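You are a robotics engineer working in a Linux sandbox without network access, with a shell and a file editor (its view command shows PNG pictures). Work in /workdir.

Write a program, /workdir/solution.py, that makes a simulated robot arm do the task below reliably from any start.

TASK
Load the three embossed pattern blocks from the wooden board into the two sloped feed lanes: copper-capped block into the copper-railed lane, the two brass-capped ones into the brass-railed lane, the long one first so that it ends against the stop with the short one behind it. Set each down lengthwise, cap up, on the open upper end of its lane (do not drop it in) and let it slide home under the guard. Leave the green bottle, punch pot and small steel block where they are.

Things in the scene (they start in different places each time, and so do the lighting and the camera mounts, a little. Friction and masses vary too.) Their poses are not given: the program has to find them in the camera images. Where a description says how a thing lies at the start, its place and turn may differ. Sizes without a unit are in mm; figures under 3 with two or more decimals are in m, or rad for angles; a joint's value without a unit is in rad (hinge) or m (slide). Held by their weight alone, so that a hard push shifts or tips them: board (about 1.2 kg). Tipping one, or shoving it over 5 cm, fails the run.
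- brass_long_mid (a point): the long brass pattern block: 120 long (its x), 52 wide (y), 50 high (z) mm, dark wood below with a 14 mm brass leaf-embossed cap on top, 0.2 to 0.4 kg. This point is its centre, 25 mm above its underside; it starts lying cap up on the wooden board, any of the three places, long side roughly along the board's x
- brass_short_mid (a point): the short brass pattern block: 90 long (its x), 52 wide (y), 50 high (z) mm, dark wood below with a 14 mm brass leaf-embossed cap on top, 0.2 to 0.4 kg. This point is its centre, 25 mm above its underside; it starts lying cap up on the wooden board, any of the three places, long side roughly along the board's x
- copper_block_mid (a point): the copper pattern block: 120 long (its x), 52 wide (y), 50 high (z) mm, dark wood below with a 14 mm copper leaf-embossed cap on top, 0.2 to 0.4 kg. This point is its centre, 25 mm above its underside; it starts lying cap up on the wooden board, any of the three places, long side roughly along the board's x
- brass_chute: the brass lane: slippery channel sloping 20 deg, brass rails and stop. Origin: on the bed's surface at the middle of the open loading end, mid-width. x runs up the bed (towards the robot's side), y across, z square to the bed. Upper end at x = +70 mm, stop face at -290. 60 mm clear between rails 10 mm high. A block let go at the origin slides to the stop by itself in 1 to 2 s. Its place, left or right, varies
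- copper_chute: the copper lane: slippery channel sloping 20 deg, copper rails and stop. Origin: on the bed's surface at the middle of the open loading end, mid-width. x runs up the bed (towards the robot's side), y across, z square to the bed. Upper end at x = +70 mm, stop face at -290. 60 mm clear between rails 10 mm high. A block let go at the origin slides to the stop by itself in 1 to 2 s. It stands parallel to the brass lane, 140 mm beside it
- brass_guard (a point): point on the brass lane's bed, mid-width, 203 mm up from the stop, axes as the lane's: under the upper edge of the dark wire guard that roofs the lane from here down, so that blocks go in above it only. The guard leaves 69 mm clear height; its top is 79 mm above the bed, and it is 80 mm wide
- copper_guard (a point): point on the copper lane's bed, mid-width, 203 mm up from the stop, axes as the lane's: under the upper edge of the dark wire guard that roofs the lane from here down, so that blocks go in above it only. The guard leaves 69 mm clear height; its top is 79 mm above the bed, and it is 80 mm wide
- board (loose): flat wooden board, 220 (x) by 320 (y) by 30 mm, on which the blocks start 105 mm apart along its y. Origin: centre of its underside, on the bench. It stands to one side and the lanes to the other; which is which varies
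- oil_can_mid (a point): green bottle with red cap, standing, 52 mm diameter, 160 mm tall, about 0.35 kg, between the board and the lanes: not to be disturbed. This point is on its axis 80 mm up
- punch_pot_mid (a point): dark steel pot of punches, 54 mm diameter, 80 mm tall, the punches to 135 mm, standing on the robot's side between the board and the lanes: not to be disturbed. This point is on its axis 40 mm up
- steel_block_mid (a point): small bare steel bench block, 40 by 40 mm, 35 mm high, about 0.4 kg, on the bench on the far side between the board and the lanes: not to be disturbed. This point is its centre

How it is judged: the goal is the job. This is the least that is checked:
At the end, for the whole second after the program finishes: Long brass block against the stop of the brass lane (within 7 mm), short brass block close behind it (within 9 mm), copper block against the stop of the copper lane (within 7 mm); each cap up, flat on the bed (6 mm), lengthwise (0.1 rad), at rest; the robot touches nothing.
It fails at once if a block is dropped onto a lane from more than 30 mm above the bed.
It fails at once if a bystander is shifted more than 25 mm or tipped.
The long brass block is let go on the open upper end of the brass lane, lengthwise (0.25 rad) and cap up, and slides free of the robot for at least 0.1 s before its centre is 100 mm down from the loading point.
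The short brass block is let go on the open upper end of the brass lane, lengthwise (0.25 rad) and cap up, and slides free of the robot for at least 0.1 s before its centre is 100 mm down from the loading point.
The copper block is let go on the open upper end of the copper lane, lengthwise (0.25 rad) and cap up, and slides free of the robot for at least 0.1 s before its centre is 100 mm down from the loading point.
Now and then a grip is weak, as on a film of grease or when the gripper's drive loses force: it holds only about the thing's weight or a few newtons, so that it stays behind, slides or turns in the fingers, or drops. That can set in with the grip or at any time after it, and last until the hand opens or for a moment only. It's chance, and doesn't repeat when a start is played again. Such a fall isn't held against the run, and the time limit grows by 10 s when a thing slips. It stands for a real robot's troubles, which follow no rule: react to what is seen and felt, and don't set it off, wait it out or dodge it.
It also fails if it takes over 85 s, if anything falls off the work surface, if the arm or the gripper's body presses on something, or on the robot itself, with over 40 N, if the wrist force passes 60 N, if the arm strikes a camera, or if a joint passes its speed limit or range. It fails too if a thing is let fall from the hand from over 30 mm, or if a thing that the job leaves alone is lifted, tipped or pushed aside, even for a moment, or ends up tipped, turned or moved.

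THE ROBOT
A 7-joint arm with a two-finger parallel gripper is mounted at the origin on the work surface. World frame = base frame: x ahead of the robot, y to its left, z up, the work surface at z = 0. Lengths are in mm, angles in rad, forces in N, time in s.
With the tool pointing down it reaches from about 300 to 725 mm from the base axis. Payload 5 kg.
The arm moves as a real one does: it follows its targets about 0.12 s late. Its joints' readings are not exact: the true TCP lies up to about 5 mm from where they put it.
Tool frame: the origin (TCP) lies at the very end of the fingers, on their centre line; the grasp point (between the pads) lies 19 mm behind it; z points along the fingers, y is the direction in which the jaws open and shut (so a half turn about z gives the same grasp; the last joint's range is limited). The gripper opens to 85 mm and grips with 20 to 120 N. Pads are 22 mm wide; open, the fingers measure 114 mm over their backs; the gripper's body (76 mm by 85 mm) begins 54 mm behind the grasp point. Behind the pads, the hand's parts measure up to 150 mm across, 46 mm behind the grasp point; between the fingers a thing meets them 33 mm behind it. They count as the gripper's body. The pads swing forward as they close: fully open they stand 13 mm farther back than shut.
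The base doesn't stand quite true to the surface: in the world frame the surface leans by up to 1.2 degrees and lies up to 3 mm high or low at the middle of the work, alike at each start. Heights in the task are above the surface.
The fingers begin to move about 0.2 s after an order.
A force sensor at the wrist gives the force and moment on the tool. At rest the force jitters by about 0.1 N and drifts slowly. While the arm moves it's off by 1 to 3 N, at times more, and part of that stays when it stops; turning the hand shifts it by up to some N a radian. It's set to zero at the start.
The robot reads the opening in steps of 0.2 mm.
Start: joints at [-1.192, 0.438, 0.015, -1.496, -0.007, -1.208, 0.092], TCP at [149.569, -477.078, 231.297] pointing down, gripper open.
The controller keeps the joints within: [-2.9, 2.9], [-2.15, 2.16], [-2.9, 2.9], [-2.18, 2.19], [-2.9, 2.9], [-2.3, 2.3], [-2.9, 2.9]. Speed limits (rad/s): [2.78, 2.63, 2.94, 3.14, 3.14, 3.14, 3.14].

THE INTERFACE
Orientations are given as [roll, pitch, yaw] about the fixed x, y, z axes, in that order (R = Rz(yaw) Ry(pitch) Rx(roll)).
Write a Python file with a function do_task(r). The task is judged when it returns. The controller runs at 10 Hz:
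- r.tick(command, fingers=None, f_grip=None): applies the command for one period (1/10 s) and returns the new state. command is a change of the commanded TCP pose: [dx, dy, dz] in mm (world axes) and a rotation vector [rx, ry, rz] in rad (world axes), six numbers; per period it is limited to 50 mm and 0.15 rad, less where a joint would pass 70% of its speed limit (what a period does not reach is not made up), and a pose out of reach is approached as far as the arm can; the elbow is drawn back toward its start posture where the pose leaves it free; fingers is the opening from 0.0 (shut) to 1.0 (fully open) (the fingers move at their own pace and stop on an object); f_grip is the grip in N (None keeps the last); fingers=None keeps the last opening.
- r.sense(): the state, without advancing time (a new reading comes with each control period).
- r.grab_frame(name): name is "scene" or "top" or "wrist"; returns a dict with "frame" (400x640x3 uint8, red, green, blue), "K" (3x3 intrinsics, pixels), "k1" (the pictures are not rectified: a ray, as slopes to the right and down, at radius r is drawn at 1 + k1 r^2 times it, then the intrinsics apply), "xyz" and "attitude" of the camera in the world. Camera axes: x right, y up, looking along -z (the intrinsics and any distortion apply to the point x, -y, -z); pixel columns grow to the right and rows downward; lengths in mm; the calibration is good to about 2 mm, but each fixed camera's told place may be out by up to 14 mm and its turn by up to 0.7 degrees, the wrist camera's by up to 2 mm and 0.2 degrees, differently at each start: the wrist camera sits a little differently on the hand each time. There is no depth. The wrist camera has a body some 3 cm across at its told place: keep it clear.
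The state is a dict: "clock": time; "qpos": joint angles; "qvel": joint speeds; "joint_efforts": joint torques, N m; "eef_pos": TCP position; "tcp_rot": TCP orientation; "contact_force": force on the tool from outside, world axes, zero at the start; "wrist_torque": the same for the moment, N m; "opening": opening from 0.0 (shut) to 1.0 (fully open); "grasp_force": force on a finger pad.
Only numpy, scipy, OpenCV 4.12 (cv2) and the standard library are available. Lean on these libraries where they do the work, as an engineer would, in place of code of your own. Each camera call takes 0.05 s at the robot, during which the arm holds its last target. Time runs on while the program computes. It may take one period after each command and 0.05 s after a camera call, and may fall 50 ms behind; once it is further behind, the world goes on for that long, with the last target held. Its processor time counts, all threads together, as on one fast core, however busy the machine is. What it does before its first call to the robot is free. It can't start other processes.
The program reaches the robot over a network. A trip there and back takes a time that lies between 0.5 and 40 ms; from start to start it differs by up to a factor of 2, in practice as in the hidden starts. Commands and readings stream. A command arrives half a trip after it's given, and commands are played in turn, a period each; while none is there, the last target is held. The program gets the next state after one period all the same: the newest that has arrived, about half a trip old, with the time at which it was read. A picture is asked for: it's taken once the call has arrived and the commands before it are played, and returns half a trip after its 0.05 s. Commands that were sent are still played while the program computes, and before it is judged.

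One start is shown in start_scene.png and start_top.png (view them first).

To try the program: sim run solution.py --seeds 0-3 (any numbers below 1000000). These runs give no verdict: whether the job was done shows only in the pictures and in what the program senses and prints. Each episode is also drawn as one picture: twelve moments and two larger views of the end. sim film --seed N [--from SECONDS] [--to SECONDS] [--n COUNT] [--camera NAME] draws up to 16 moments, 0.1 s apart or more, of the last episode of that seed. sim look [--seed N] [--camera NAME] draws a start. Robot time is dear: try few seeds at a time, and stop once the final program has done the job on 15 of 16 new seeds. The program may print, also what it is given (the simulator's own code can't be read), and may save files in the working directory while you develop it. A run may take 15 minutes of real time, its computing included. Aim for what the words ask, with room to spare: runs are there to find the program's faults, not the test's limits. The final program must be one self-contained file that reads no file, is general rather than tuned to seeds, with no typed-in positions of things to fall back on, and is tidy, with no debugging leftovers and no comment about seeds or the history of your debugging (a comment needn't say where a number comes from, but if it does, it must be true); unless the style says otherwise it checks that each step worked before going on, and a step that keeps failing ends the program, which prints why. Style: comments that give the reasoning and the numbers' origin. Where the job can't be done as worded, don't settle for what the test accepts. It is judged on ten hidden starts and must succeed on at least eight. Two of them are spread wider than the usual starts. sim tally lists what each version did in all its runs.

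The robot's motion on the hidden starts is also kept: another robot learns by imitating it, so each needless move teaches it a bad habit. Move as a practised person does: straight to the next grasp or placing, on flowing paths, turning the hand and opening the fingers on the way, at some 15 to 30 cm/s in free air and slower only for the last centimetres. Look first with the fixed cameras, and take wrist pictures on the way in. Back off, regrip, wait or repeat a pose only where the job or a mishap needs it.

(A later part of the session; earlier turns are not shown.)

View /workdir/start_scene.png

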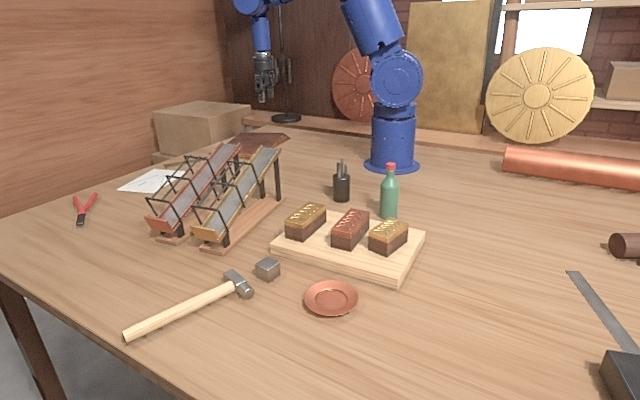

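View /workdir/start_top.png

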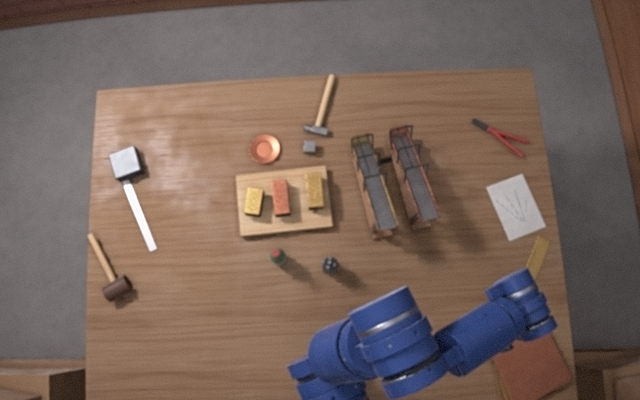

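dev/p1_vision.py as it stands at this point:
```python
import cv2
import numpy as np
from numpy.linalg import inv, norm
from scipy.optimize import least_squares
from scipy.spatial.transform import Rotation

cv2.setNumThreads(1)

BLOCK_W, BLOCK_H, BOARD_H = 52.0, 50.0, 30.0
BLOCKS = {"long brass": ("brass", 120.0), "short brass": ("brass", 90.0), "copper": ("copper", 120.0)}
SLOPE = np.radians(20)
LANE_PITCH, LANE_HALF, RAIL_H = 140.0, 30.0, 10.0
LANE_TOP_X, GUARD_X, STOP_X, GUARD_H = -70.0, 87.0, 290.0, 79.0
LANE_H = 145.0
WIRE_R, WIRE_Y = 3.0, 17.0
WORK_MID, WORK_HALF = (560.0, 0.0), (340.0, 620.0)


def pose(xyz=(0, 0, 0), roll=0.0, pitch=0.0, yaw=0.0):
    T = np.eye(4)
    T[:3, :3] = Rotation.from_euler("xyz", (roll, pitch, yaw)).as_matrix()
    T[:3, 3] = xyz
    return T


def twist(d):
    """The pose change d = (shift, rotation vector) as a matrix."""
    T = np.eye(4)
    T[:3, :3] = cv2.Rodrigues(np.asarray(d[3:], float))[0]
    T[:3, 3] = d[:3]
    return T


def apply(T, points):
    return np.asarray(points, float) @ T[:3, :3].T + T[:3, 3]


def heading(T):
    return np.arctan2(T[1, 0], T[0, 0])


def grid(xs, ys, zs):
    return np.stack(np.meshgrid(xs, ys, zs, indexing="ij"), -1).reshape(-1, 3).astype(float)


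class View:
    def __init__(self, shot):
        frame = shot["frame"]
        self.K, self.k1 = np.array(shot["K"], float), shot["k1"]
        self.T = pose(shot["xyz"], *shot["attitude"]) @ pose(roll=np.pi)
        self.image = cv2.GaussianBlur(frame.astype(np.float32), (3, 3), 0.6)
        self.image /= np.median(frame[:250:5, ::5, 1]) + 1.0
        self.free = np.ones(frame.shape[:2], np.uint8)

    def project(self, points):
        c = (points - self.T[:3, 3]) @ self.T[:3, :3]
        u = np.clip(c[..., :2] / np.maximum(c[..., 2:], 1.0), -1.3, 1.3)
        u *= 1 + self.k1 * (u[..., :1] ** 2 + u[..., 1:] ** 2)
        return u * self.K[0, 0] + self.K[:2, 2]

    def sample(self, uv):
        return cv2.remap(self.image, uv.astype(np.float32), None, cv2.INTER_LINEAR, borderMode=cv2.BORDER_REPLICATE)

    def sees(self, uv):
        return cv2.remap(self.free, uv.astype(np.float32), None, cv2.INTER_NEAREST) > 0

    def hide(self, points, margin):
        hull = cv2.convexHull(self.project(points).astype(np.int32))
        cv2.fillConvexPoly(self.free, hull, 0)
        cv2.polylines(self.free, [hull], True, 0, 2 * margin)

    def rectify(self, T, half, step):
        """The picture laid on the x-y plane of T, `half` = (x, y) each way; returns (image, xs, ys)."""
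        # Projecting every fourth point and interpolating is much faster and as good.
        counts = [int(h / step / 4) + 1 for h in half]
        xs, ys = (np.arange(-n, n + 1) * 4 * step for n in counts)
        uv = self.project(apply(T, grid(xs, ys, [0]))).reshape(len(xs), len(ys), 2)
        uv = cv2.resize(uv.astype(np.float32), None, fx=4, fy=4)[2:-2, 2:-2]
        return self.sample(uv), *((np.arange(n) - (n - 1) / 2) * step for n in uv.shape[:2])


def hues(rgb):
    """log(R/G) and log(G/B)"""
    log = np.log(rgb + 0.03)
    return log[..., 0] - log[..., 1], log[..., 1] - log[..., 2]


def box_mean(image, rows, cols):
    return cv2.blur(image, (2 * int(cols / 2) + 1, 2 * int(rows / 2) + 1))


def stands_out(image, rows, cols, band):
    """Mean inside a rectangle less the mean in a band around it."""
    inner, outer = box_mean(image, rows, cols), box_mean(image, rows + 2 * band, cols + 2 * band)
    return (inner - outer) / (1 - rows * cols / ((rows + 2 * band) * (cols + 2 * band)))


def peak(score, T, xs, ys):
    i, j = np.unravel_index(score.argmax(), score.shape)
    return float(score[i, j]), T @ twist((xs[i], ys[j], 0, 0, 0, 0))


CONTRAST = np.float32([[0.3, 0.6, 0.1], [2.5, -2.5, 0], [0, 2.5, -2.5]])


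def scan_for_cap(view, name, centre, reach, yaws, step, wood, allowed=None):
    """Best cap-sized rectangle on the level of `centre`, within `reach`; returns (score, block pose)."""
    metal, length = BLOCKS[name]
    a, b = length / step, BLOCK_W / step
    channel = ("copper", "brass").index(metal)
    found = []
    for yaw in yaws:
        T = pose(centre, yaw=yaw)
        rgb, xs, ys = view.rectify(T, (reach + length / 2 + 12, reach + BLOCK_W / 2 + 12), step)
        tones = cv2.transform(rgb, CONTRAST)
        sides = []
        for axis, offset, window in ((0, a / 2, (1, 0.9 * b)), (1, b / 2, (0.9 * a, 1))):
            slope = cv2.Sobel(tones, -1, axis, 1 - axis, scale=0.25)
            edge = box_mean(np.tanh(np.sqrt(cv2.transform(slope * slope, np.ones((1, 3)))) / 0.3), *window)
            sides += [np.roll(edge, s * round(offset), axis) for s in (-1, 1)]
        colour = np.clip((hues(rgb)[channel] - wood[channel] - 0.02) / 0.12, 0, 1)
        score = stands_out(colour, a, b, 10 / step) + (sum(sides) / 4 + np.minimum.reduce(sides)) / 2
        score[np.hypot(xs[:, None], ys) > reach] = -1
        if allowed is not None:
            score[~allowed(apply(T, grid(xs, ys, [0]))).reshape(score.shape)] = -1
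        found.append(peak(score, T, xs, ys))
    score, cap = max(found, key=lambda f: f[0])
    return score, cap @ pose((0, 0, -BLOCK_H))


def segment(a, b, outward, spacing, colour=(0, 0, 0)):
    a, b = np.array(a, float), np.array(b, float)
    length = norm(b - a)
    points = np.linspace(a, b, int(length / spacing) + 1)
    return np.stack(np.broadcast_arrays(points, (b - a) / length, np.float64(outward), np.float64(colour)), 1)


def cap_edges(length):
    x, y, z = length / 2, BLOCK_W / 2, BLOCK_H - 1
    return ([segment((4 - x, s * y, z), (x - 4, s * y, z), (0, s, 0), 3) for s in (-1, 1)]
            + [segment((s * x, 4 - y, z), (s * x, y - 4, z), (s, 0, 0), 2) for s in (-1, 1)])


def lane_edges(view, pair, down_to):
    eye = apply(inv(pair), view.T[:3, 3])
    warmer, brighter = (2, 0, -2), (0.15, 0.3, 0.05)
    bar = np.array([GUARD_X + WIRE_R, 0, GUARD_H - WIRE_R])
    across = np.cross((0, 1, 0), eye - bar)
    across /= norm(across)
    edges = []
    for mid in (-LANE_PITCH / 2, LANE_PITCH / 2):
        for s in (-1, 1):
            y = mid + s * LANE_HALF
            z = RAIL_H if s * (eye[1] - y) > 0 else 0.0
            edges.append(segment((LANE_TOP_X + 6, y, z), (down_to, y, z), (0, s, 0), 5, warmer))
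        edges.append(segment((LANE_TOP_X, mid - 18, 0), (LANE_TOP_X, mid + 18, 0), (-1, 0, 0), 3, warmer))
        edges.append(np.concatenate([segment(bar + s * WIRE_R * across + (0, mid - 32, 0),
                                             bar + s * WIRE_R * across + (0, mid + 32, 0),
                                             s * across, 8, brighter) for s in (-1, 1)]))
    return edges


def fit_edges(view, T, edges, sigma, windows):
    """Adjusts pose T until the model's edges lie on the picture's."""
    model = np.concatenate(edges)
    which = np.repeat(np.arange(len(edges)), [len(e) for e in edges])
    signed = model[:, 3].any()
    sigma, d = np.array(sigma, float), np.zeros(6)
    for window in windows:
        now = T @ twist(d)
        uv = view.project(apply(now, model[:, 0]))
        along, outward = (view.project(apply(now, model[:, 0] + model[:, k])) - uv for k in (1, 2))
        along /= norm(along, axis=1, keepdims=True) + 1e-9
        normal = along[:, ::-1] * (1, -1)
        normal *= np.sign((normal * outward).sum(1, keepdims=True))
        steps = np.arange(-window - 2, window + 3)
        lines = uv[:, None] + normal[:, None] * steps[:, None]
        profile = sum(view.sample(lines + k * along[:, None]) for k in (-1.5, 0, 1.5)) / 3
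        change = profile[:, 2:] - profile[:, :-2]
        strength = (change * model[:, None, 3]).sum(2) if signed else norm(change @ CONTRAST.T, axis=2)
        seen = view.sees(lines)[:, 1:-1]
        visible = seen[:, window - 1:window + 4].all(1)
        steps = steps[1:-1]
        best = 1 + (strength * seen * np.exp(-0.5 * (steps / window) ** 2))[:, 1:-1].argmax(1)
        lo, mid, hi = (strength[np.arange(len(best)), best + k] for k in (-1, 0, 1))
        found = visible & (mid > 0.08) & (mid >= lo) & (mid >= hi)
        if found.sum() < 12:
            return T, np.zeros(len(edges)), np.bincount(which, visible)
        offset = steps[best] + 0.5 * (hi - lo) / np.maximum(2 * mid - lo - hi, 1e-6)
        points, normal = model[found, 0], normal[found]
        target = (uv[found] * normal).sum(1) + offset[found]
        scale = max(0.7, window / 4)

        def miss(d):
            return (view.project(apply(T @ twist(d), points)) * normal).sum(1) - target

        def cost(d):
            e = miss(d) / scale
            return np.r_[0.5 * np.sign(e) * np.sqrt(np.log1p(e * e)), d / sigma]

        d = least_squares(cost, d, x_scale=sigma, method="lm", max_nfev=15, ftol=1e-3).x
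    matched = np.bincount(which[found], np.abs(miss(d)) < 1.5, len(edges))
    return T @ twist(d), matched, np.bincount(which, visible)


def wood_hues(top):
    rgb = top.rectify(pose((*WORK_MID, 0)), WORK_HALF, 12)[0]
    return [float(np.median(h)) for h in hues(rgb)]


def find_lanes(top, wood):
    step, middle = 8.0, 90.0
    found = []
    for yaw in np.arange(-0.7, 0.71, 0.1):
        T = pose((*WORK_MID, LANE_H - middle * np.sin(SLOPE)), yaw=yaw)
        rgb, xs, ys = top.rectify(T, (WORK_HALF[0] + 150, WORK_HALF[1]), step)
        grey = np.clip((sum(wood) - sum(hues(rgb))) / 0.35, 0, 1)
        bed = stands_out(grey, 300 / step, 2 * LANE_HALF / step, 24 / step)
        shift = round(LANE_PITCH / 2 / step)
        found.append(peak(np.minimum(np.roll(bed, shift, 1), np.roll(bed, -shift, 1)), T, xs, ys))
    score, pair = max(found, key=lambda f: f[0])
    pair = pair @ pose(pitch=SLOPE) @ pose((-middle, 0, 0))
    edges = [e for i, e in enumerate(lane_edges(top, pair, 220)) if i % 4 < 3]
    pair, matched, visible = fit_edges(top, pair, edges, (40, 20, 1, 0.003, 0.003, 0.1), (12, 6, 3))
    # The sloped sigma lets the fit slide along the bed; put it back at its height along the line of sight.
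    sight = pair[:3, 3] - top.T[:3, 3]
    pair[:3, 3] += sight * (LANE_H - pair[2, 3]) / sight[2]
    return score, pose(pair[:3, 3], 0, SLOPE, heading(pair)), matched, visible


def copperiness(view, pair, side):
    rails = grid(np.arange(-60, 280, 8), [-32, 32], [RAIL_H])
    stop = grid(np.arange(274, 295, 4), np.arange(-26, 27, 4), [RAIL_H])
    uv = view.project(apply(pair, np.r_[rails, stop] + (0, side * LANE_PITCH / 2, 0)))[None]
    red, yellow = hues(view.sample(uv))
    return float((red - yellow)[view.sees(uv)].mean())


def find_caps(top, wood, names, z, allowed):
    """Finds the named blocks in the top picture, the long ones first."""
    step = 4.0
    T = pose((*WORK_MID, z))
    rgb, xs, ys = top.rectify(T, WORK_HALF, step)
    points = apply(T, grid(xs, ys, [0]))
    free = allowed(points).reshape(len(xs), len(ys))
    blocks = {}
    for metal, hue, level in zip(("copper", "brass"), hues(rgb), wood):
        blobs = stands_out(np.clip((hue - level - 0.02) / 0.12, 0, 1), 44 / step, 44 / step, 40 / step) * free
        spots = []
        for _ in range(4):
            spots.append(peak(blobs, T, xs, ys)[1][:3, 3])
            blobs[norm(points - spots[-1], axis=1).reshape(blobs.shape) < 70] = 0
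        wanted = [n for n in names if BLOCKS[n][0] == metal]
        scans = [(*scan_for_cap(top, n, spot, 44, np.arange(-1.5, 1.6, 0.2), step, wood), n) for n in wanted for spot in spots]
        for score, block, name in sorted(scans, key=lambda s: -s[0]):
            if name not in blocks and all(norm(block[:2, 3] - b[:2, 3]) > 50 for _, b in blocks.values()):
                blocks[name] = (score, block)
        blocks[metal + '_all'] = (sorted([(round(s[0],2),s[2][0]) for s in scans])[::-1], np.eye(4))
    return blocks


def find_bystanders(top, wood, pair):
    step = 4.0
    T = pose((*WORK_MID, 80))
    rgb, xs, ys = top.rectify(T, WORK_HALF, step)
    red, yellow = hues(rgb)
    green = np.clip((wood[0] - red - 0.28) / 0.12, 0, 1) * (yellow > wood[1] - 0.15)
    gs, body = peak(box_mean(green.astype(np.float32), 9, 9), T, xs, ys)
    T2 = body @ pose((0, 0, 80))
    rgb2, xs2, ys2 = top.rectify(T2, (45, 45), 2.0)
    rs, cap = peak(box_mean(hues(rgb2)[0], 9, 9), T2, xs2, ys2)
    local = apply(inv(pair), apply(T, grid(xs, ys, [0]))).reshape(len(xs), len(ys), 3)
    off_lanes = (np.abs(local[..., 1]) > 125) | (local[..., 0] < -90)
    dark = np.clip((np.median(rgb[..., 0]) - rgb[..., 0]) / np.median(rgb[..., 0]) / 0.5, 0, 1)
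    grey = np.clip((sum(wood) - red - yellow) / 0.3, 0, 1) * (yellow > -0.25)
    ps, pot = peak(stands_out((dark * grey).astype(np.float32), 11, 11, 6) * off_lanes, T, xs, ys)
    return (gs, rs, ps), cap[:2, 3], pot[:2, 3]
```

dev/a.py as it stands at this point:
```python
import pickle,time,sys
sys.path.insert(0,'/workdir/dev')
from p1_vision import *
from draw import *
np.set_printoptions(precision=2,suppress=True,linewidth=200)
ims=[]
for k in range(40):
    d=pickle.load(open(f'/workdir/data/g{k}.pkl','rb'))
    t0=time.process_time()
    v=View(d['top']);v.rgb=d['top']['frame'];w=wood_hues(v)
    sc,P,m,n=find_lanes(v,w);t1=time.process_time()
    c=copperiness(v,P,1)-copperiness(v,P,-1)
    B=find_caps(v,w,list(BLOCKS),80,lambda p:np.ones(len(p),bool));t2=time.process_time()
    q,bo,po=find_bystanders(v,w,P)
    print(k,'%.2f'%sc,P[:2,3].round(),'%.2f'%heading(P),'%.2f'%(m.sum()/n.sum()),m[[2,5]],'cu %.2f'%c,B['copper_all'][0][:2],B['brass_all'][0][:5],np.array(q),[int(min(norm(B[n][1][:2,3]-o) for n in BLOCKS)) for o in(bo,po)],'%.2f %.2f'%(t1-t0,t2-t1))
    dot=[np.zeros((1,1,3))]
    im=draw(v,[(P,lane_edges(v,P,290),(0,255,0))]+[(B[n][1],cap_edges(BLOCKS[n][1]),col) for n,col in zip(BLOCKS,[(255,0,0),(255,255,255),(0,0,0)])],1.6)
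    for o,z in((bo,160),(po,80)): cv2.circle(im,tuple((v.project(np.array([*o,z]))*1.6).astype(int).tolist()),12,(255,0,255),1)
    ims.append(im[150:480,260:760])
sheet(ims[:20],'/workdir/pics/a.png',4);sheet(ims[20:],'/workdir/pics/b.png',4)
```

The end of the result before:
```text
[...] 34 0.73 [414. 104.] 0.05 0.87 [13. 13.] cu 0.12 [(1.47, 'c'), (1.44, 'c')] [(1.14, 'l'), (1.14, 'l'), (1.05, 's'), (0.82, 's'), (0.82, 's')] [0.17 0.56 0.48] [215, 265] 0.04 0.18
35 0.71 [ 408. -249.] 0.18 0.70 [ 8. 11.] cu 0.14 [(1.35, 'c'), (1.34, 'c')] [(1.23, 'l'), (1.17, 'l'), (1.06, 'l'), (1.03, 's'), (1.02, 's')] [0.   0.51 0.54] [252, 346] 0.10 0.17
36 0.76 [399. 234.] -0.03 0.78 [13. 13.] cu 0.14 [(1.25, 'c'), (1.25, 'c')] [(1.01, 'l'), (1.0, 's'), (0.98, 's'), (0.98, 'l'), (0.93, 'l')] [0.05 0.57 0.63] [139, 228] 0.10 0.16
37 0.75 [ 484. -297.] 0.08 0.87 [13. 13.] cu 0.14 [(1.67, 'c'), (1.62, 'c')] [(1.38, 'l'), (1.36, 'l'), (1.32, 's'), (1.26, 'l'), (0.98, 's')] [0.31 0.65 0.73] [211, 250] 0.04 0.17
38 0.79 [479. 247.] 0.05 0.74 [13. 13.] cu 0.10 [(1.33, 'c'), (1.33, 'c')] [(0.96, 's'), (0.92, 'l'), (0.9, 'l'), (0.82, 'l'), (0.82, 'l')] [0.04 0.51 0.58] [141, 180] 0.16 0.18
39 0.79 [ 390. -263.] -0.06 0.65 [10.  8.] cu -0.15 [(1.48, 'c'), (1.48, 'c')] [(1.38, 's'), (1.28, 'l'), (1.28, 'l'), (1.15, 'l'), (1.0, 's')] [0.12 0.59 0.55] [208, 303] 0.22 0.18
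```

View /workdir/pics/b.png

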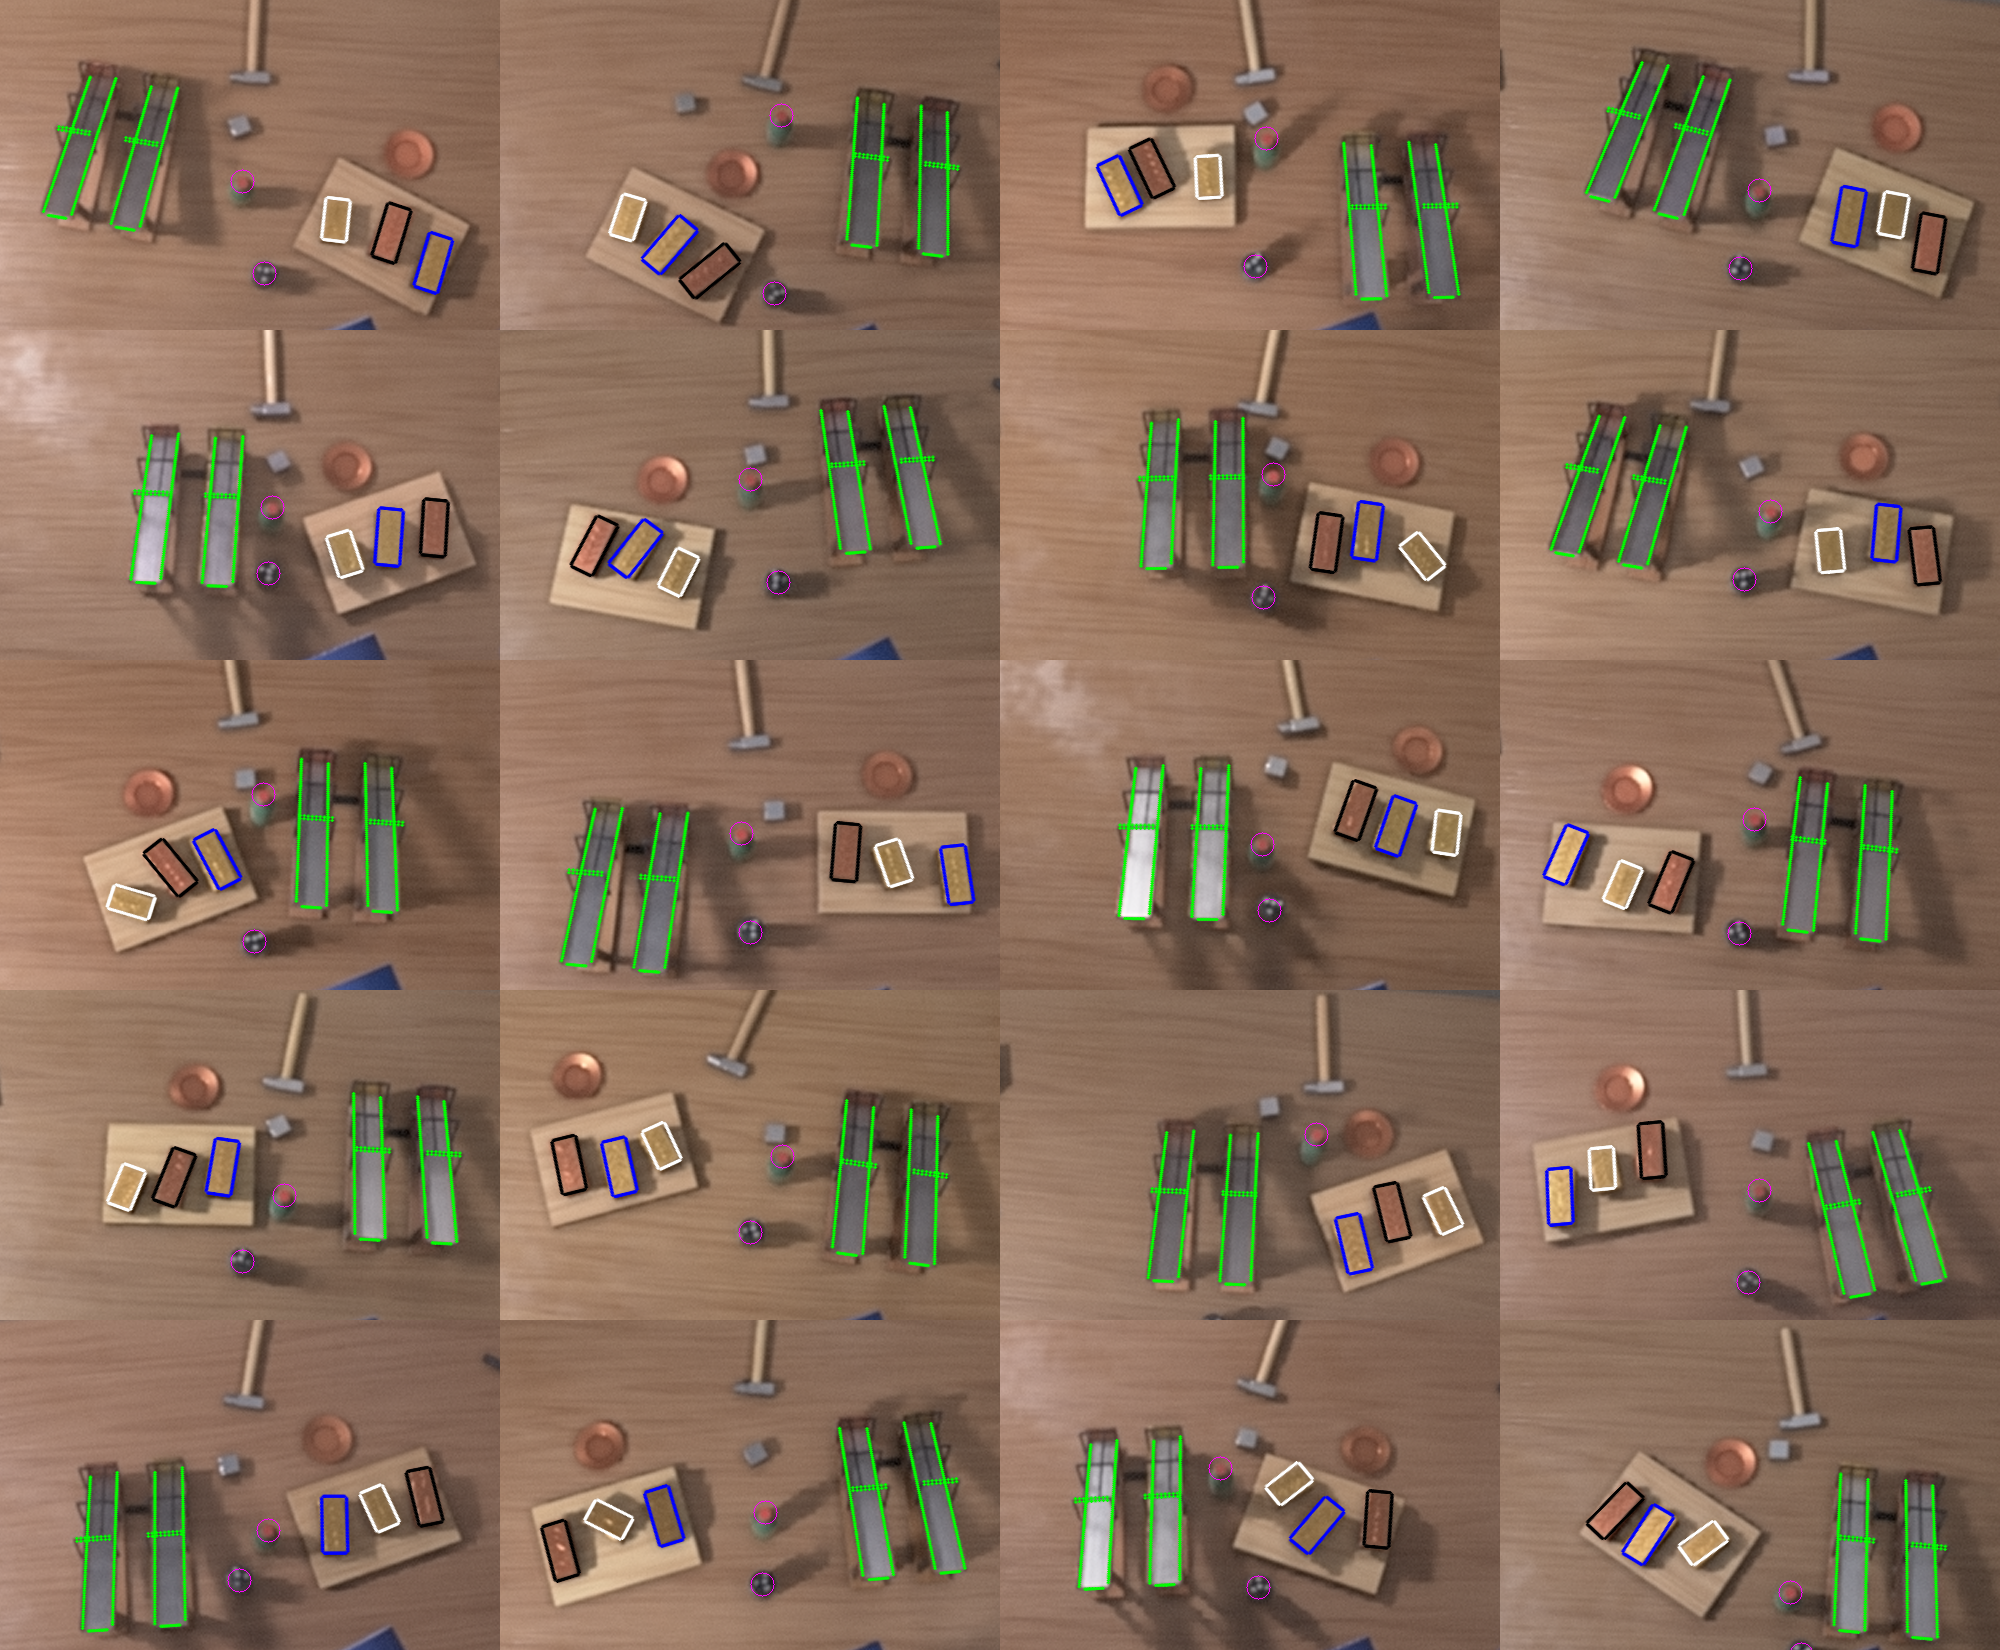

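```bash
cd /workdir; python3 - <<'E'
s=open('dev/p1_vision.py').read()
i=s.index('def find_caps(')
s=s[:i]+'''def find_caps(top, wood, names, z, allowed):
    """Finds the named blocks in the top picture."""
    step = 4.0
    T = pose((*WORK_MID, z))
    rgb, xs, ys = top.rectify(T, WORK_HALF, step)
    points = apply(T, grid(xs, ys, [0]))
    free = allowed(points).reshape(len(xs), len(ys))
    blocks = {}
    for metal, hue, level in zip(("copper", "brass"), hues(rgb), wood):
        wanted = [n for n in names if BLOCKS[n][0] == metal]
        if not wanted:
            continue
        blobs = stands_out(np.clip((hue - level - 0.02) / 0.12, 0, 1), 44 / step, 44 / step, 40 / step) * free
        spots = []
        for _ in range(4):
            spots.append(peak(blobs, T, xs, ys)[1][:3, 3])
            blobs[norm(points - spots[-1], axis=1).reshape(blobs.shape) < 70] = 0
        yaws = np.arange(-1.5, 1.6, 0.2)
        options = [[scan_for_cap(top, n, spot, 44, yaws, step, wood, allowed) for spot in spots] for n in wanted]
        apart = [c for c in product(*options) if len(c) == 1 or norm(c[0][1][:2, 3] - c[1][1][:2, 3]) > 50]
        for name, (score, block) in zip(wanted, max(apart, key=lambda c: sum(score for score, _ in c))):
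            if score > 0.7:
                blocks[name] = fit_edges(top, block, cap_edges(BLOCKS[name][1]), (4, 4, 0.1, 1e-3, 1e-3, 0.1), (2, 2))[0]
    return blocks


def find_bystanders(top, wood, pair):
    step = 4.0
    T = pose((*WORK_MID, 160))
    rgb, xs, ys = top.rectify(T, (WORK_HALF[0], 300), step)
    _, cap = peak(stands_out(hues(rgb)[0], 5, 5, 3), T, xs, ys)
    T = pose((*WORK_MID, 80))
    rgb, xs, ys = top.rectify(T, (WORK_HALF[0], 300), step)
    red, yellow = hues(rgb)
    local = apply(inv(pair), apply(T, grid(xs, ys, [0]))).reshape(len(xs), len(ys), 3)
    off_lanes = (np.abs(local[..., 1]) > 125) | (local[..., 0] < -90)
    dark = np.clip(2 * (1 - rgb[..., 0] / np.median(rgb[..., 0])), 0, 1)
    grey = np.clip((sum(wood) - red - yellow) / 0.3, 0, 1) * (yellow > -0.25)
    _, pot = peak(stands_out(dark * grey, 11, 11, 6) * off_lanes, T, xs, ys)
    return cap[:2, 3], pot[:2, 3]
'''
s='from itertools import product\n\n'+s
open('dev/p1_vision.py','w').write(s)
E
cat > dev/p2_plan.py <<'E'


GRIP_N, FULL_OPEN, FINGER_T = 60.0, 85.0, 14.5
GRASP_Z = 19.0
SHOULDER, WRIST_TO_TCP, REACH = np.array([0, 0, 331.0]), 359.0, (410.0, 705.0)
CRUISE_Z = LANE_H + 105.0
HAND = np.concatenate([grid([-12, 12], [-52, 52], [0, -20, -40]), grid([-15, 15], [-75, -60, 60, 75], [-65, -85]),
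                       grid([-40, 0, 40], [-44, 0, 44], [-75, -110, -150]), grid([60, 90], [-22, 8], [-125, -160])])


def block_corners(length):
    return grid([-length / 2, length / 2], [-BLOCK_W / 2, BLOCK_W / 2], [0, BLOCK_H])


def outline(length):
    x, y = length / 2, BLOCK_W / 2
    return np.r_[grid(np.linspace(-x, x, 41), [-y, y], [BLOCK_H]), grid([-x, x], np.linspace(-y, y, 19), [BLOCK_H])]


def overreach(hand):
    span = norm(hand[:3, 3] - WRIST_TO_TCP * hand[:3, 2] - SHOULDER)
    return max(0.0, REACH[0] - span, span - REACH[1])


def lifted(T, dz):
    T = T.copy()
    T[2, 3] += dz
    return T


def room_around(points, posts, pair):
    room = []
    for xy, radius, height in posts:
        room.append(np.hypot(np.maximum(norm(points[:, :2] - xy, axis=1) - radius, 0), np.maximum(points[:, 2] - height, 0)))
    x, y, z = apply(inv(pair), points).T
    over = np.where(x > GUARD_X - 20, GUARD_H, RAIL_H)
    gaps = [np.maximum(LANE_TOP_X - x, x - STOP_X), np.abs(y) - LANE_PITCH / 2 - 42, z - over]
    room.append(norm(np.maximum(gaps, 0), axis=0))
    return float(np.min(room))


@dataclass
class Grasp:
    cost: float
    hand: np.ndarray
    block: np.ndarray
    opening: float
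    tilt: float


def plan_grasp(block, length, neighbours, posts, pair, lane, like=None):
    best = None
    for turned in (block, block @ pose(yaw=np.pi)):
        turn = abs((heading(turned) - (heading(like.block) if like else heading(lane)) + np.pi) % (2 * np.pi) - np.pi)
        if turn > (0.8 if like else 1.95):
            continue
        near = apply(inv(turned), neighbours)
        for shift in sorted(np.arange(-0.3, 0.31, 0.05) * length, key=abs):
            beside = near[np.abs(near[:, 0] - shift + 3) < 22, 1]
            gaps = [np.min(s * beside[s * beside > 0], initial=200) - BLOCK_W / 2 - FINGER_T for s in (1, -1)]
            left, right = (np.clip(g / 2, 2.5, 10) for g in gaps)
            right, left = min(right, left + 6), min(left, right + 6)
            base = abs(shift) / 15 + 3 * max(0, 6 - min(gaps) / 2) + 2 * turn
            if best and base > best.cost:
                continue
            for tilt in [like.tilt] if like else np.radians([10, 15, 5, 20, 0, 25]):
                grip = twist((shift, 0, GRASP_Z, 0, -tilt, 0)) @ np.diag([1, -1, -1, 1])
                hand = turned @ twist((0, (left - right) / 2, 0, 0, 0, 0)) @ grip
                stretch = max(overreach(T) for T in (hand, lifted(hand, 150), lane @ grip, lifted(lane @ grip, 70)))
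                cost = (base + abs(np.degrees(tilt) - 10) / 10 + stretch / 5
                        + max(0, 20 - room_around(apply(hand, HAND), posts, pair)) / 2)
                if best is None or cost < best.cost:
                    best = Grasp(cost, hand, turned, BLOCK_W + left + right, tilt)
    return best


def smooth(u):
    u = np.clip(u, 0, 1)
    return u * u * (3 - 2 * u)


def rotation(T):
    return Rotation.from_matrix(T[..., :3, :3])


def arch(a, b, height, rise, fall):
    """Points from a straight up by `rise`, over at `height` and straight down by `fall` to b, with round corners."""
    a_top, b_top = (np.array([*p[:2], max(height, a[2], b[2])]) for p in (a, b))
    span = norm(b_top - a_top)
    ahead = (b_top - a_top) / max(span, 1e-6) * min(span / 2, 120)
    t = np.linspace(0, 1, 25)[:, None]

    def bend(p, q, r):
        return (1 - t) ** 2 * p + 2 * t * (1 - t) * q + t ** 2 * r

    def foot(p, top, straight):
        return np.array([*p[:2], min(top[2], max(p[2] + straight, top[2] - 130))])

    return np.vstack([a, bend(foot(a, a_top, rise), a_top, a_top + ahead), bend(b_top - ahead, b_top, foot(b, b_top, fall)), b])


DT, SPEED, ACCEL, TURN_RATE = 0.1, 290.0, 700.0, 1.0


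class Arm:
    def __init__(self, r):
        self.r = r
        self.state = r.sense()
        self.target = self.measured()
        self.plan = []
        self.fingers = None
        self.watch = None

    def measured(self):
        return pose(self.state["eef_pos"], *self.state["tcp_rot"])

    def force(self):
        return np.array(self.state["contact_force"])

    def opening(self):
        return self.state["opening"] * FULL_OPEN

    def set_opening(self, mm):
        self.fingers = mm / FULL_OPEN

    def step(self, to=None):
        if to is None:
            to = self.plan.pop(0) if self.plan else self.target
        command = np.r_[to[:3, 3] - self.target[:3, 3], (rotation(to) * rotation(self.target).inv()).as_rotvec()]
        self.target = to
        self.state = self.r.tick(command, self.fingers, GRIP_N)
        if self.watch:
            self.watch()

    def route(self, points, goal, rise=0.0, fall=0.0, end_speed=0.0):
        """Times a path."""
        s = np.r_[0, np.cumsum(norm(np.diff(points, axis=0), axis=1))]
        total = max(s[-1], 1e-3)
        u = np.linspace(0, total, 200)
        turn = (rotation(goal) * rotation(self.target).inv()).as_rotvec()
        stretch = max(total - rise - fall, 0.3 * total)
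        begin = min(rise, total - stretch)
        limit = np.minimum.reduce([
            np.full_like(u, SPEED),
            TURN_RATE / (norm(turn) * np.gradient(smooth((u - begin) / stretch), u) + 1e-9),
            np.sqrt(15 ** 2 + 2 * ACCEL * u),
            np.sqrt(max(end_speed, 15) ** 2 + ACCEL * 0.7 * (total - u))])
        for i in range(1, len(u)):
            limit[i] = min(limit[i], np.sqrt(limit[i - 1] ** 2 + 2 * ACCEL * u[1]))
            limit[-i - 1] = min(limit[-i - 1], np.sqrt(limit[-i] ** 2 + 2 * ACCEL * u[1]))
        t = np.r_[0, np.cumsum(2 * u[1] / (limit[1:] + limit[:-1]))]
        at = np.interp(np.linspace(0, t[-1], int(t[-1] / DT) + 2)[1:], t, u)
        poses = np.tile(np.eye(4), (len(at), 1, 1))
        poses[:, :3, 3] = np.transpose([np.interp(at, s, points[:, k]) for k in range(3)])
        poses[:, :3, :3] = (Rotation.from_rotvec(smooth((at - begin) / stretch)[:, None] * turn) * rotation(self.target)).as_matrix()
        self.plan = list(poses)

    def route_over(self, goal, rise, fall, end_speed=0.0):
        self.route(arch(self.target[:3, 3], goal[:3, 3], CRUISE_Z, rise, fall), goal, rise, fall, end_speed)

    def route_straight(self, goal):
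        self.route(np.array([self.target[:3, 3], goal[:3, 3]]), goal)

    def retarget(self, goal):
        """Bends the rest of the plan smoothly so that it ends at `goal`."""
        self.plan += [self.plan[-1] if self.plan else self.target] * max(0, 2 - len(self.plan))
        shift = goal[:3, 3] - self.plan[-1][:3, 3]
        turn = (rotation(goal) * rotation(self.plan[-1]).inv()).as_rotvec()
        ticks = max(2, min(6, len(self.plan) - 3))
        for i, T in enumerate(self.plan):
            w = smooth((i + 1) / ticks)
            self.plan[i] = T = T.copy()
            T[:3, :3] = cv2.Rodrigues(w * turn)[0] @ T[:3, :3]
            T[:3, 3] += w * shift

    def follow(self, until=0.0):
        """Plays the plan until its end is no more than `until` mm away."""
        while self.plan and (until == 0 or norm(self.plan[-1][:3, 3] - self.target[:3, 3]) > until):
            self.step()

    def look(self, camera):
        shot = self.r.grab_frame(camera)
        self.step()
        return View(shot)
E
cat > dev/p3_task.py <<'E'


class Job:
    def __init__(self, r):
        self.arm = Arm(r)
        top = View(r.grab_frame("top"))
        self.mount = inv(self.arm.measured()) @ View(r.grab_frame("wrist")).T
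        self.wood = wood_hues(top)
        score, self.pair, _, _ = find_lanes(top, self.wood)
        self.copper_side = np.sign(copperiness(top, self.pair, 1) - copperiness(top, self.pair, -1))
        self.blocks = find_caps(top, self.wood, list(BLOCKS), BOARD_H + BLOCK_H, lambda p: np.ones(len(p), bool))
        self.bottle, self.pot = find_bystanders(top, self.wood, self.pair)
        self.registered = False

    def lane(self, name):
        side = self.copper_side * (1 if BLOCKS[name][0] == "copper" else -1)
        return self.pair @ pose((0, side * LANE_PITCH / 2, 0))

    def grasp_for(self, name, like=None):
        others = [apply(T, outline(BLOCKS[n][1])) for n, T in self.blocks.items() if n != name]
        posts = [(self.bottle, 26, 125), (self.bottle, 14, 160), (self.pot, 27, 135)]
        return plan_grasp(self.blocks[name], BLOCKS[name][1], np.vstack(others + [np.zeros((0, 3))]), posts, self.pair, self.lane(name), like)

    def wrist_view(self):
        view = self.arm.look("wrist")
        view.hand = view.T @ inv(self.mount)
        return view

    def hide_hand(self, view):
        half = self.arm.opening() / 2
        for s in (-1, 1):
            view.hide(apply(view.hand, np.r_[grid([-11, 11], [s * half, s * (half + 14)], [-2, -45])]), 4)
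        view.free[290:] = 0

    def measure_block(self, view, name, reach):
        guess = self.blocks[name]
        score, block = 9, guess
        if reach:
            score, block = scan_for_cap(view, name, apply(guess, (0, 0, BLOCK_H)), reach, heading(guess) + np.arange(-2, 3) * 0.07, 2.0, self.wood)
        block, m, n = fit_edges(view, block, cap_edges(BLOCKS[name][1]), (5, 5, 5, .002, .002, .05), (5, 3))
        block = pose(block[:3, 3], yaw=heading(block))
        DBG('block', view, name, block, score, m, n)
        self.blocks[name] = block
        return block[:3, 3] - guess[:3, 3]

    def measure_lanes(self, view, windows, sigma):
        pair, m, n = fit_edges(view, self.pair, lane_edges(view, self.pair, 200), sigma, windows)
        DBG('lanes', view, '', pair, 0, m, n)
        self.pair = pair

    def pick(self, name):
        arm = self.arm
        grasp = self.grasp_for(name)
        arm.route_over(grasp.hand, 30, 70)
        arm.follow(215)
        arm.set_opening(grasp.opening)
        view = self.wrist_view()
        self.hide_hand(view)
        shift = self.measure_block(view, name, 16 if self.registered else 44)
        if not self.registered:
            self.registered = True
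            for T in [self.pair] + [T for n, T in self.blocks.items() if n != name]:
                T[:2, 3] += shift[:2]
            self.bottle, self.pot = self.bottle + shift[:2], self.pot + shift[:2]
        for other in self.blocks:
            if other != name:
                self.measure_block(view, other, 12)
        arm.step()
        grasp = self.grasp_for(name, grasp)
        arm.retarget(grasp.hand)
        arm.set_opening(grasp.opening)
        arm.follow(95)
        view = self.wrist_view()
        self.hide_hand(view)
        self.measure_block(view, name, 0)
        grasp = self.grasp_for(name, grasp)
        arm.retarget(grasp.hand)
        arm.follow()
        print(name, 'grasp', round(grasp.cost, 1), round(grasp.opening), round(np.degrees(grasp.tilt)))
        arm.set_opening(0)
        for _ in range(15):
            arm.step()
            if arm.state["grasp_force"] > 0.5 * GRIP_N:
                break
        held = inv(grasp.block) @ grasp.hand
        held[1, 3] = 0
        del self.blocks[name]
        return inv(held)

    def place(self, name, held):
        arm = self.arm
        def goal():
            return lifted(self.lane(name) @ inv(held), 12)
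        arm.route_over(goal(), 50, 20, 30)
        for _ in range(4):
            arm.step()
        DBG('held', self.wrist_view(), name, held, 0, 0, 0)
        for distance, windows, sigma in ((150, (14, 6, 3), (10, 10, 6, .01, .01, .03)), (45, (6, 3), (3, 3, 3, .005, .005, .01))):
            arm.follow(distance)
            view = self.wrist_view()
            self.hide_hand(view)
            view.hide(apply(view.hand @ held, block_corners(BLOCKS[name][1])), 8)
            self.measure_lanes(view, windows, sigma)
            DBG('held', view, name, held, 0, 0, 0)
            arm.retarget(goal())
        arm.follow()
        base = arm.force()
        z = 12
        while z > -6:
            z -= 2.0 if z > 4 else 0.7
            arm.step(lifted(goal(), z - 12))
            print('  z', round(z, 1), (inv(self.lane(name)) @ arm.measured() @ held)[:3, 3].round(1), (arm.force() - base).round(1))
            if (arm.force() - base)[2] > 4:
                break
        arm.set_opening(72)
        for _ in range(4):
            arm.step()
            print('   ', (arm.force() - base).round(1), round(arm.opening(), 1))

    def run(self):
        while self.blocks:
            ready = [n for n in self.blocks if n != "short brass" or "long brass" not in self.blocks]
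            name = min(ready, key=lambda n: self.grasp_for(n).cost)
            self.place(name, self.pick(name))
        self.arm.route_straight(lifted(self.arm.target, 80))
        self.arm.follow()
        for _ in range(8):
            self.arm.step()
        self.arm.look("top"), self.arm.look("scene"), self.arm.look("wrist")


def do_task(r):
    Job(r).run()
E
cat > dev/harness.py <<'E'

import os as _os,pickle as _pk,traceback as _tb
_REC={'ticks':[],'shots':[],'dbg':[]}
def DBG(kind,view,name,T,score,m,n):
    _REC['dbg'].append((kind,len(_REC['shots'])-1,name,T.copy(),score,m,n,view.free.copy()))
    if kind!='held': print('  ',kind,name,T[:3,3].round(1),np.degrees(rotation(T).as_euler('xyz')).round(1),round(score,2),np.int_(m),np.int_(n))
class _R:
    def __init__(s,r): s.r=r;s.t=0
    def sense(s): return s.r.sense()
    def tick(s,c,f=None,g=None):
        st=s.r.tick(c,f,g);_REC['ticks'].append((np.array(c),f,st));s.t=st['clock'];return st
    def grab_frame(s,n):
        f=s.r.grab_frame(n);_REC['shots'].append((n,s.t,f));return f
_do=do_task
def do_task(r):
    try: _do(_R(r))
    except Exception: print(_tb.format_exc())
    finally:
        i=0
        while True:
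            try: f=open(f'/workdir/data/r{i}.pkl','xb');break
            except FileExistsError: i+=1
        print('REC',i);_pk.dump(_REC,f);f.close()
E
sed -i '1i from dataclasses import dataclass' dev/p1_vision.py
cat dev/p1_vision.py dev/p2_plan.py dev/p3_task.py > dev/lib.py; cat dev/lib.py dev/harness.py > dev/t.py
cat > dev/a.py <<'E'
import pickle,time,sys
sys.path.insert(0,'/workdir/dev')
from lib import *
class R:
    def __init__(s,d): s.d=d
    def sense(s): return s.d['s']
    def grab_frame(s,n): return s.d[n]
for k in range(40):
    d=pickle.load(open(f'/workdir/data/g{k}.pkl','rb'));j=Job(R(d));o=[]
    gap=min(norm(apply(j.blocks[a],outline(BLOCKS[a][1]))[:,None]-apply(j.blocks[b],outline(BLOCKS[b][1])),axis=2).min() for a in j.blocks for b in j.blocks if a<b)
    while j.blocks:
        t=time.process_time()
        ready = [n for n in j.blocks if n != "short brass" or "long brass" not in j.blocks]
        name = min(ready, key=lambda n: j.grasp_for(n).cost);t=time.process_time()-t;g=j.grasp_for(name)
        o.append('%s c%.1f o%d t%d s%d y%.1f|'%(name[0],g.cost,g.opening,np.degrees(g.tilt)+.1,(inv(g.block)@g.hand)[0,3],heading(g.block)));del j.blocks[name]
    print(k,j.bottle.round(),'gap',round(gap),*o,round(t,3))
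E
OMP_NUM_THREADS=1 python3 dev/a.py
```

```text
0 [726. -50.] gap 30 l c0.5 o72 t10 s0 y-0.1| c c1.0 o72 t15 s0 y0.3| s c1.0 o72 t10 s0 y-0.3| 0.002
1 [562. -10.] gap 45 c c0.2 o72 t10 s0 y-0.1| l c0.4 o72 t10 s0 y0.0| s c0.1 o72 t10 s0 y-0.2| 0.002
2 [610.  30.] gap 32 l c0.7 o72 t10 s0 y-0.5| c c1.0 o70 t10 s0 y-0.7| s c2.5 o72 t10 s0 y0.9| 0.005
3 [730. -42.] gap 42 l c0.5 o72 t10 s0 y-0.2| s c0.3 o72 t10 s0 y-0.1| c c0.5 o72 t10 s0 y-0.2| 0.002
4 [510.  98.] gap 35 c c0.4 o72 t10 s0 y0.0| l c1.6 o72 t20 s0 y0.2| s c5.2 o72 t10 s-4 y0.0| 0.022
5 [482.  -2.] gap 37 c c0.2 o72 t10 s0 y0.0| l c0.4 o72 t10 s0 y0.2| s c1.6 o72 t10 s0 y0.7| 0.002
6 [590. -10.] gap 28 l c0.6 o72 t15 s0 y-0.1| s c0.7 o72 t15 s0 y0.0| c c0.7 o72 t10 s0 y-0.4| 0.002
7 [586. -46.] gap 30 l c0.3 o69 t10 s0 y0.1| s c0.3 o72 t10 s0 y0.1| c c0.7 o72 t10 s0 y0.3| 0.002
8 [470. -26.] gap 28 l c0.1 o72 t10 s0 y0.2| s c0.2 o72 t10 s0 y0.2| c c0.9 o72 t10 s0 y0.5| 0.002
9 [538. -42.] gap 32 c c0.7 o72 t10 s0 y-0.3| l c0.8 o70 t10 s0 y-0.3| s c0.7 o72 t10 s0 y-0.3| 0.002
10 [594.  -6.] gap 29 l c1.0 o72 t10 s0 y0.3| s c2.0 o72 t10 s0 y-1.1| c c2.4 o72 t0 s5 y0.2| 0.014
11 [586.  30.] gap 24 l c0.9 o67 t10 s6 y-0.2| c c0.2 o72 t10 s0 y-0.3| s c0.6 o72 t10 s0 y-0.5| 0.002
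12 [498.  66.] gap 40 c c0.7 o72 t10 s0 y0.3| l c0.8 o72 t10 s0 y0.3| s c0.3 o72 t10 s0 y0.1| 0.002
13 [398. -50.] gap 31 c c0.0 o72 t10 s0 y-0.1| l c0.9 o71 t10 s0 y-0.5| s c0.0 o72 t10 s0 y-0.1| 0.002
14 [658. -18.] gap 32 l c0.0 o72 t10 s0 y0.1| s c0.1 o72 t10 s0 y0.2| c c0.5 o72 t10 s0 y-0.1| 0.002
15 [522.  42.] gap 33 l c0.1 o72 t10 s0 y-0.1| c c0.5 o72 t10 s0 y0.1| s c1.2 o72 t10 s0 y0.4| 0.002
16 [526. -62.] gap 44 l c0.1 o72 t10 s0 y0.0| c c0.5 o72 t10 s0 y-0.3| s c1.9 o72 t15 s-8 y-0.5| 0.011
17 [586. -10.] gap 39 l c0.3 o72 t10 s0 y0.1| s c0.7 o72 t10 s0 y-0.4| c c2.5 o72 t20 s12 y-0.2| 0.018
18 [558. -26.] gap 34 l c0.8 o71 t10 s0 y0.4| c c0.9 o72 t10 s0 y0.5| s c1.3 o72 t10 s0 y0.7| 0.002
19 [574.  14.] gap 31 l c0.4 o72 t10 s0 y-0.3| c c0.7 o72 t15 s0 y-0.0| s c0.8 o72 t15 s0 y-0.3| 0.005
20 [562.  26.] gap 54 l c0.4 o72 t10 s0 y-0.4| s c0.1 o72 t10 s0 y-0.1| c c2.0 o72 t25 s0 y-0.4| 0.011
21 [718. -50.] gap 32 l c1.2 o72 t10 s0 y-0.7| s c0.3 o72 t10 s0 y-0.3| c c2.1 o72 t15 s0 y-1.0| 0.005
22 [630. -18.] gap 26 c c1.4 o67 t10 s0 y0.4| l c0.8 o72 t10 s0 y0.4| s c0.2 o72 t10 s0 y0.1| 0.002
23 [550.   2.] gap 30 c c0.2 o70 t10 s0 y-0.0| l c1.1 o71 t20 s0 y-0.1| s c1.2 o72 t20 s0 y-0.1| 0.011
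24 [534. -38.] gap 26 l c0.0 o72 t10 s0 y-0.0| c c0.1 o72 t10 s0 y-0.1| s c0.7 o72 t10 s0 y0.3| 0.002
25 [618.  18.] gap 30 c c1.0 o70 t10 s0 y-0.5| l c1.7 o72 t15 s0 y-0.6| s c1.5 o72 t15 s0 y-0.5| 0.005
26 [618. -10.] gap 27 l c0.2 o68 t10 s0 y-0.0| c c0.3 o72 t10 s0 y-0.1| s c1.3 o72 t10 s0 y0.7| 0.002
27 [562. -18.] gap 21 l c1.6 o67 t10 s-17 y-0.2| s c0.4 o72 t10 s0 y0.1| c c2.0 o72 t25 s0 y0.1| 0.011
28 [650. -10.] gap 31 l c1.2 o70 t10 s0 y0.5| c c1.3 o72 t10 s0 y0.6| s c2.6 o72 t10 s0 y1.2| 0.003
29 [586.  34.] gap 25 l c0.3 o72 t10 s0 y0.1| c c0.5 o69 t10 s-6 y-0.2| s c0.8 o72 t10 s0 y0.3| 0.002
30 [530.  -2.] gap 30 l c0.7 o70 t10 s0 y-0.3| s c0.5 o72 t10 s0 y-0.2| c c0.8 o72 t10 s0 y-0.4| 0.002
31 [602.  50.] gap 37 c c0.3 o72 t10 s0 y-0.2| l c0.4 o72 t10 s0 y-0.3| s c0.6 o72 t10 s0 y-0.3| 0.002
32 [550. -38.] gap 34 l c0.2 o72 t10 s0 y-0.1| s c0.6 o72 t10 s0 y-0.3| c c1.4 o72 t20 s0 y-0.2| 0.009
33 [574. -42.] gap 32 l c0.8 o72 t10 s0 y0.3| c c0.9 o72 t10 s0 y0.4| s c1.3 o72 t10 s0 y0.6| 0.002
34 [ 670. -106.] gap 43 c c0.5 o72 t10 s0 y0.3| l c0.7 o72 t10 s0 y0.4| s c0.8 o72 t10 s0 y0.4| 0.002
35 [534.   2.] gap 39 l c0.3 o72 t10 s0 y0.0| s c0.0 o72 t10 s0 y0.2| c c0.3 o72 t10 s0 y0.0| 0.002
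36 [494. -42.] gap 35 l c0.0 o72 t10 s0 y-0.0| c c0.1 o72 t10 s0 y0.0| s c0.6 o72 t10 s0 y0.3| 0.002
37 [542. -18.] gap 34 c c0.4 o72 t10 s0 y0.3| l c0.9 o71 t15 s0 y0.3| s c2.6 o72 t15 s0 y1.1| 0.008
38 [650.  66.] gap 38 c c0.4 o72 t10 s0 y-0.2| l c1.6 o72 t10 s0 y-0.7| s c2.1 o72 t10 s0 y-1.0| 0.002
39 [398. -78.] gap 34 l c1.1 o72 t10 s0 y-0.6| c c1.2 o72 t10 s0 y-0.6| s c1.5 o72 t10 s0 y-0.8| 0.002
```

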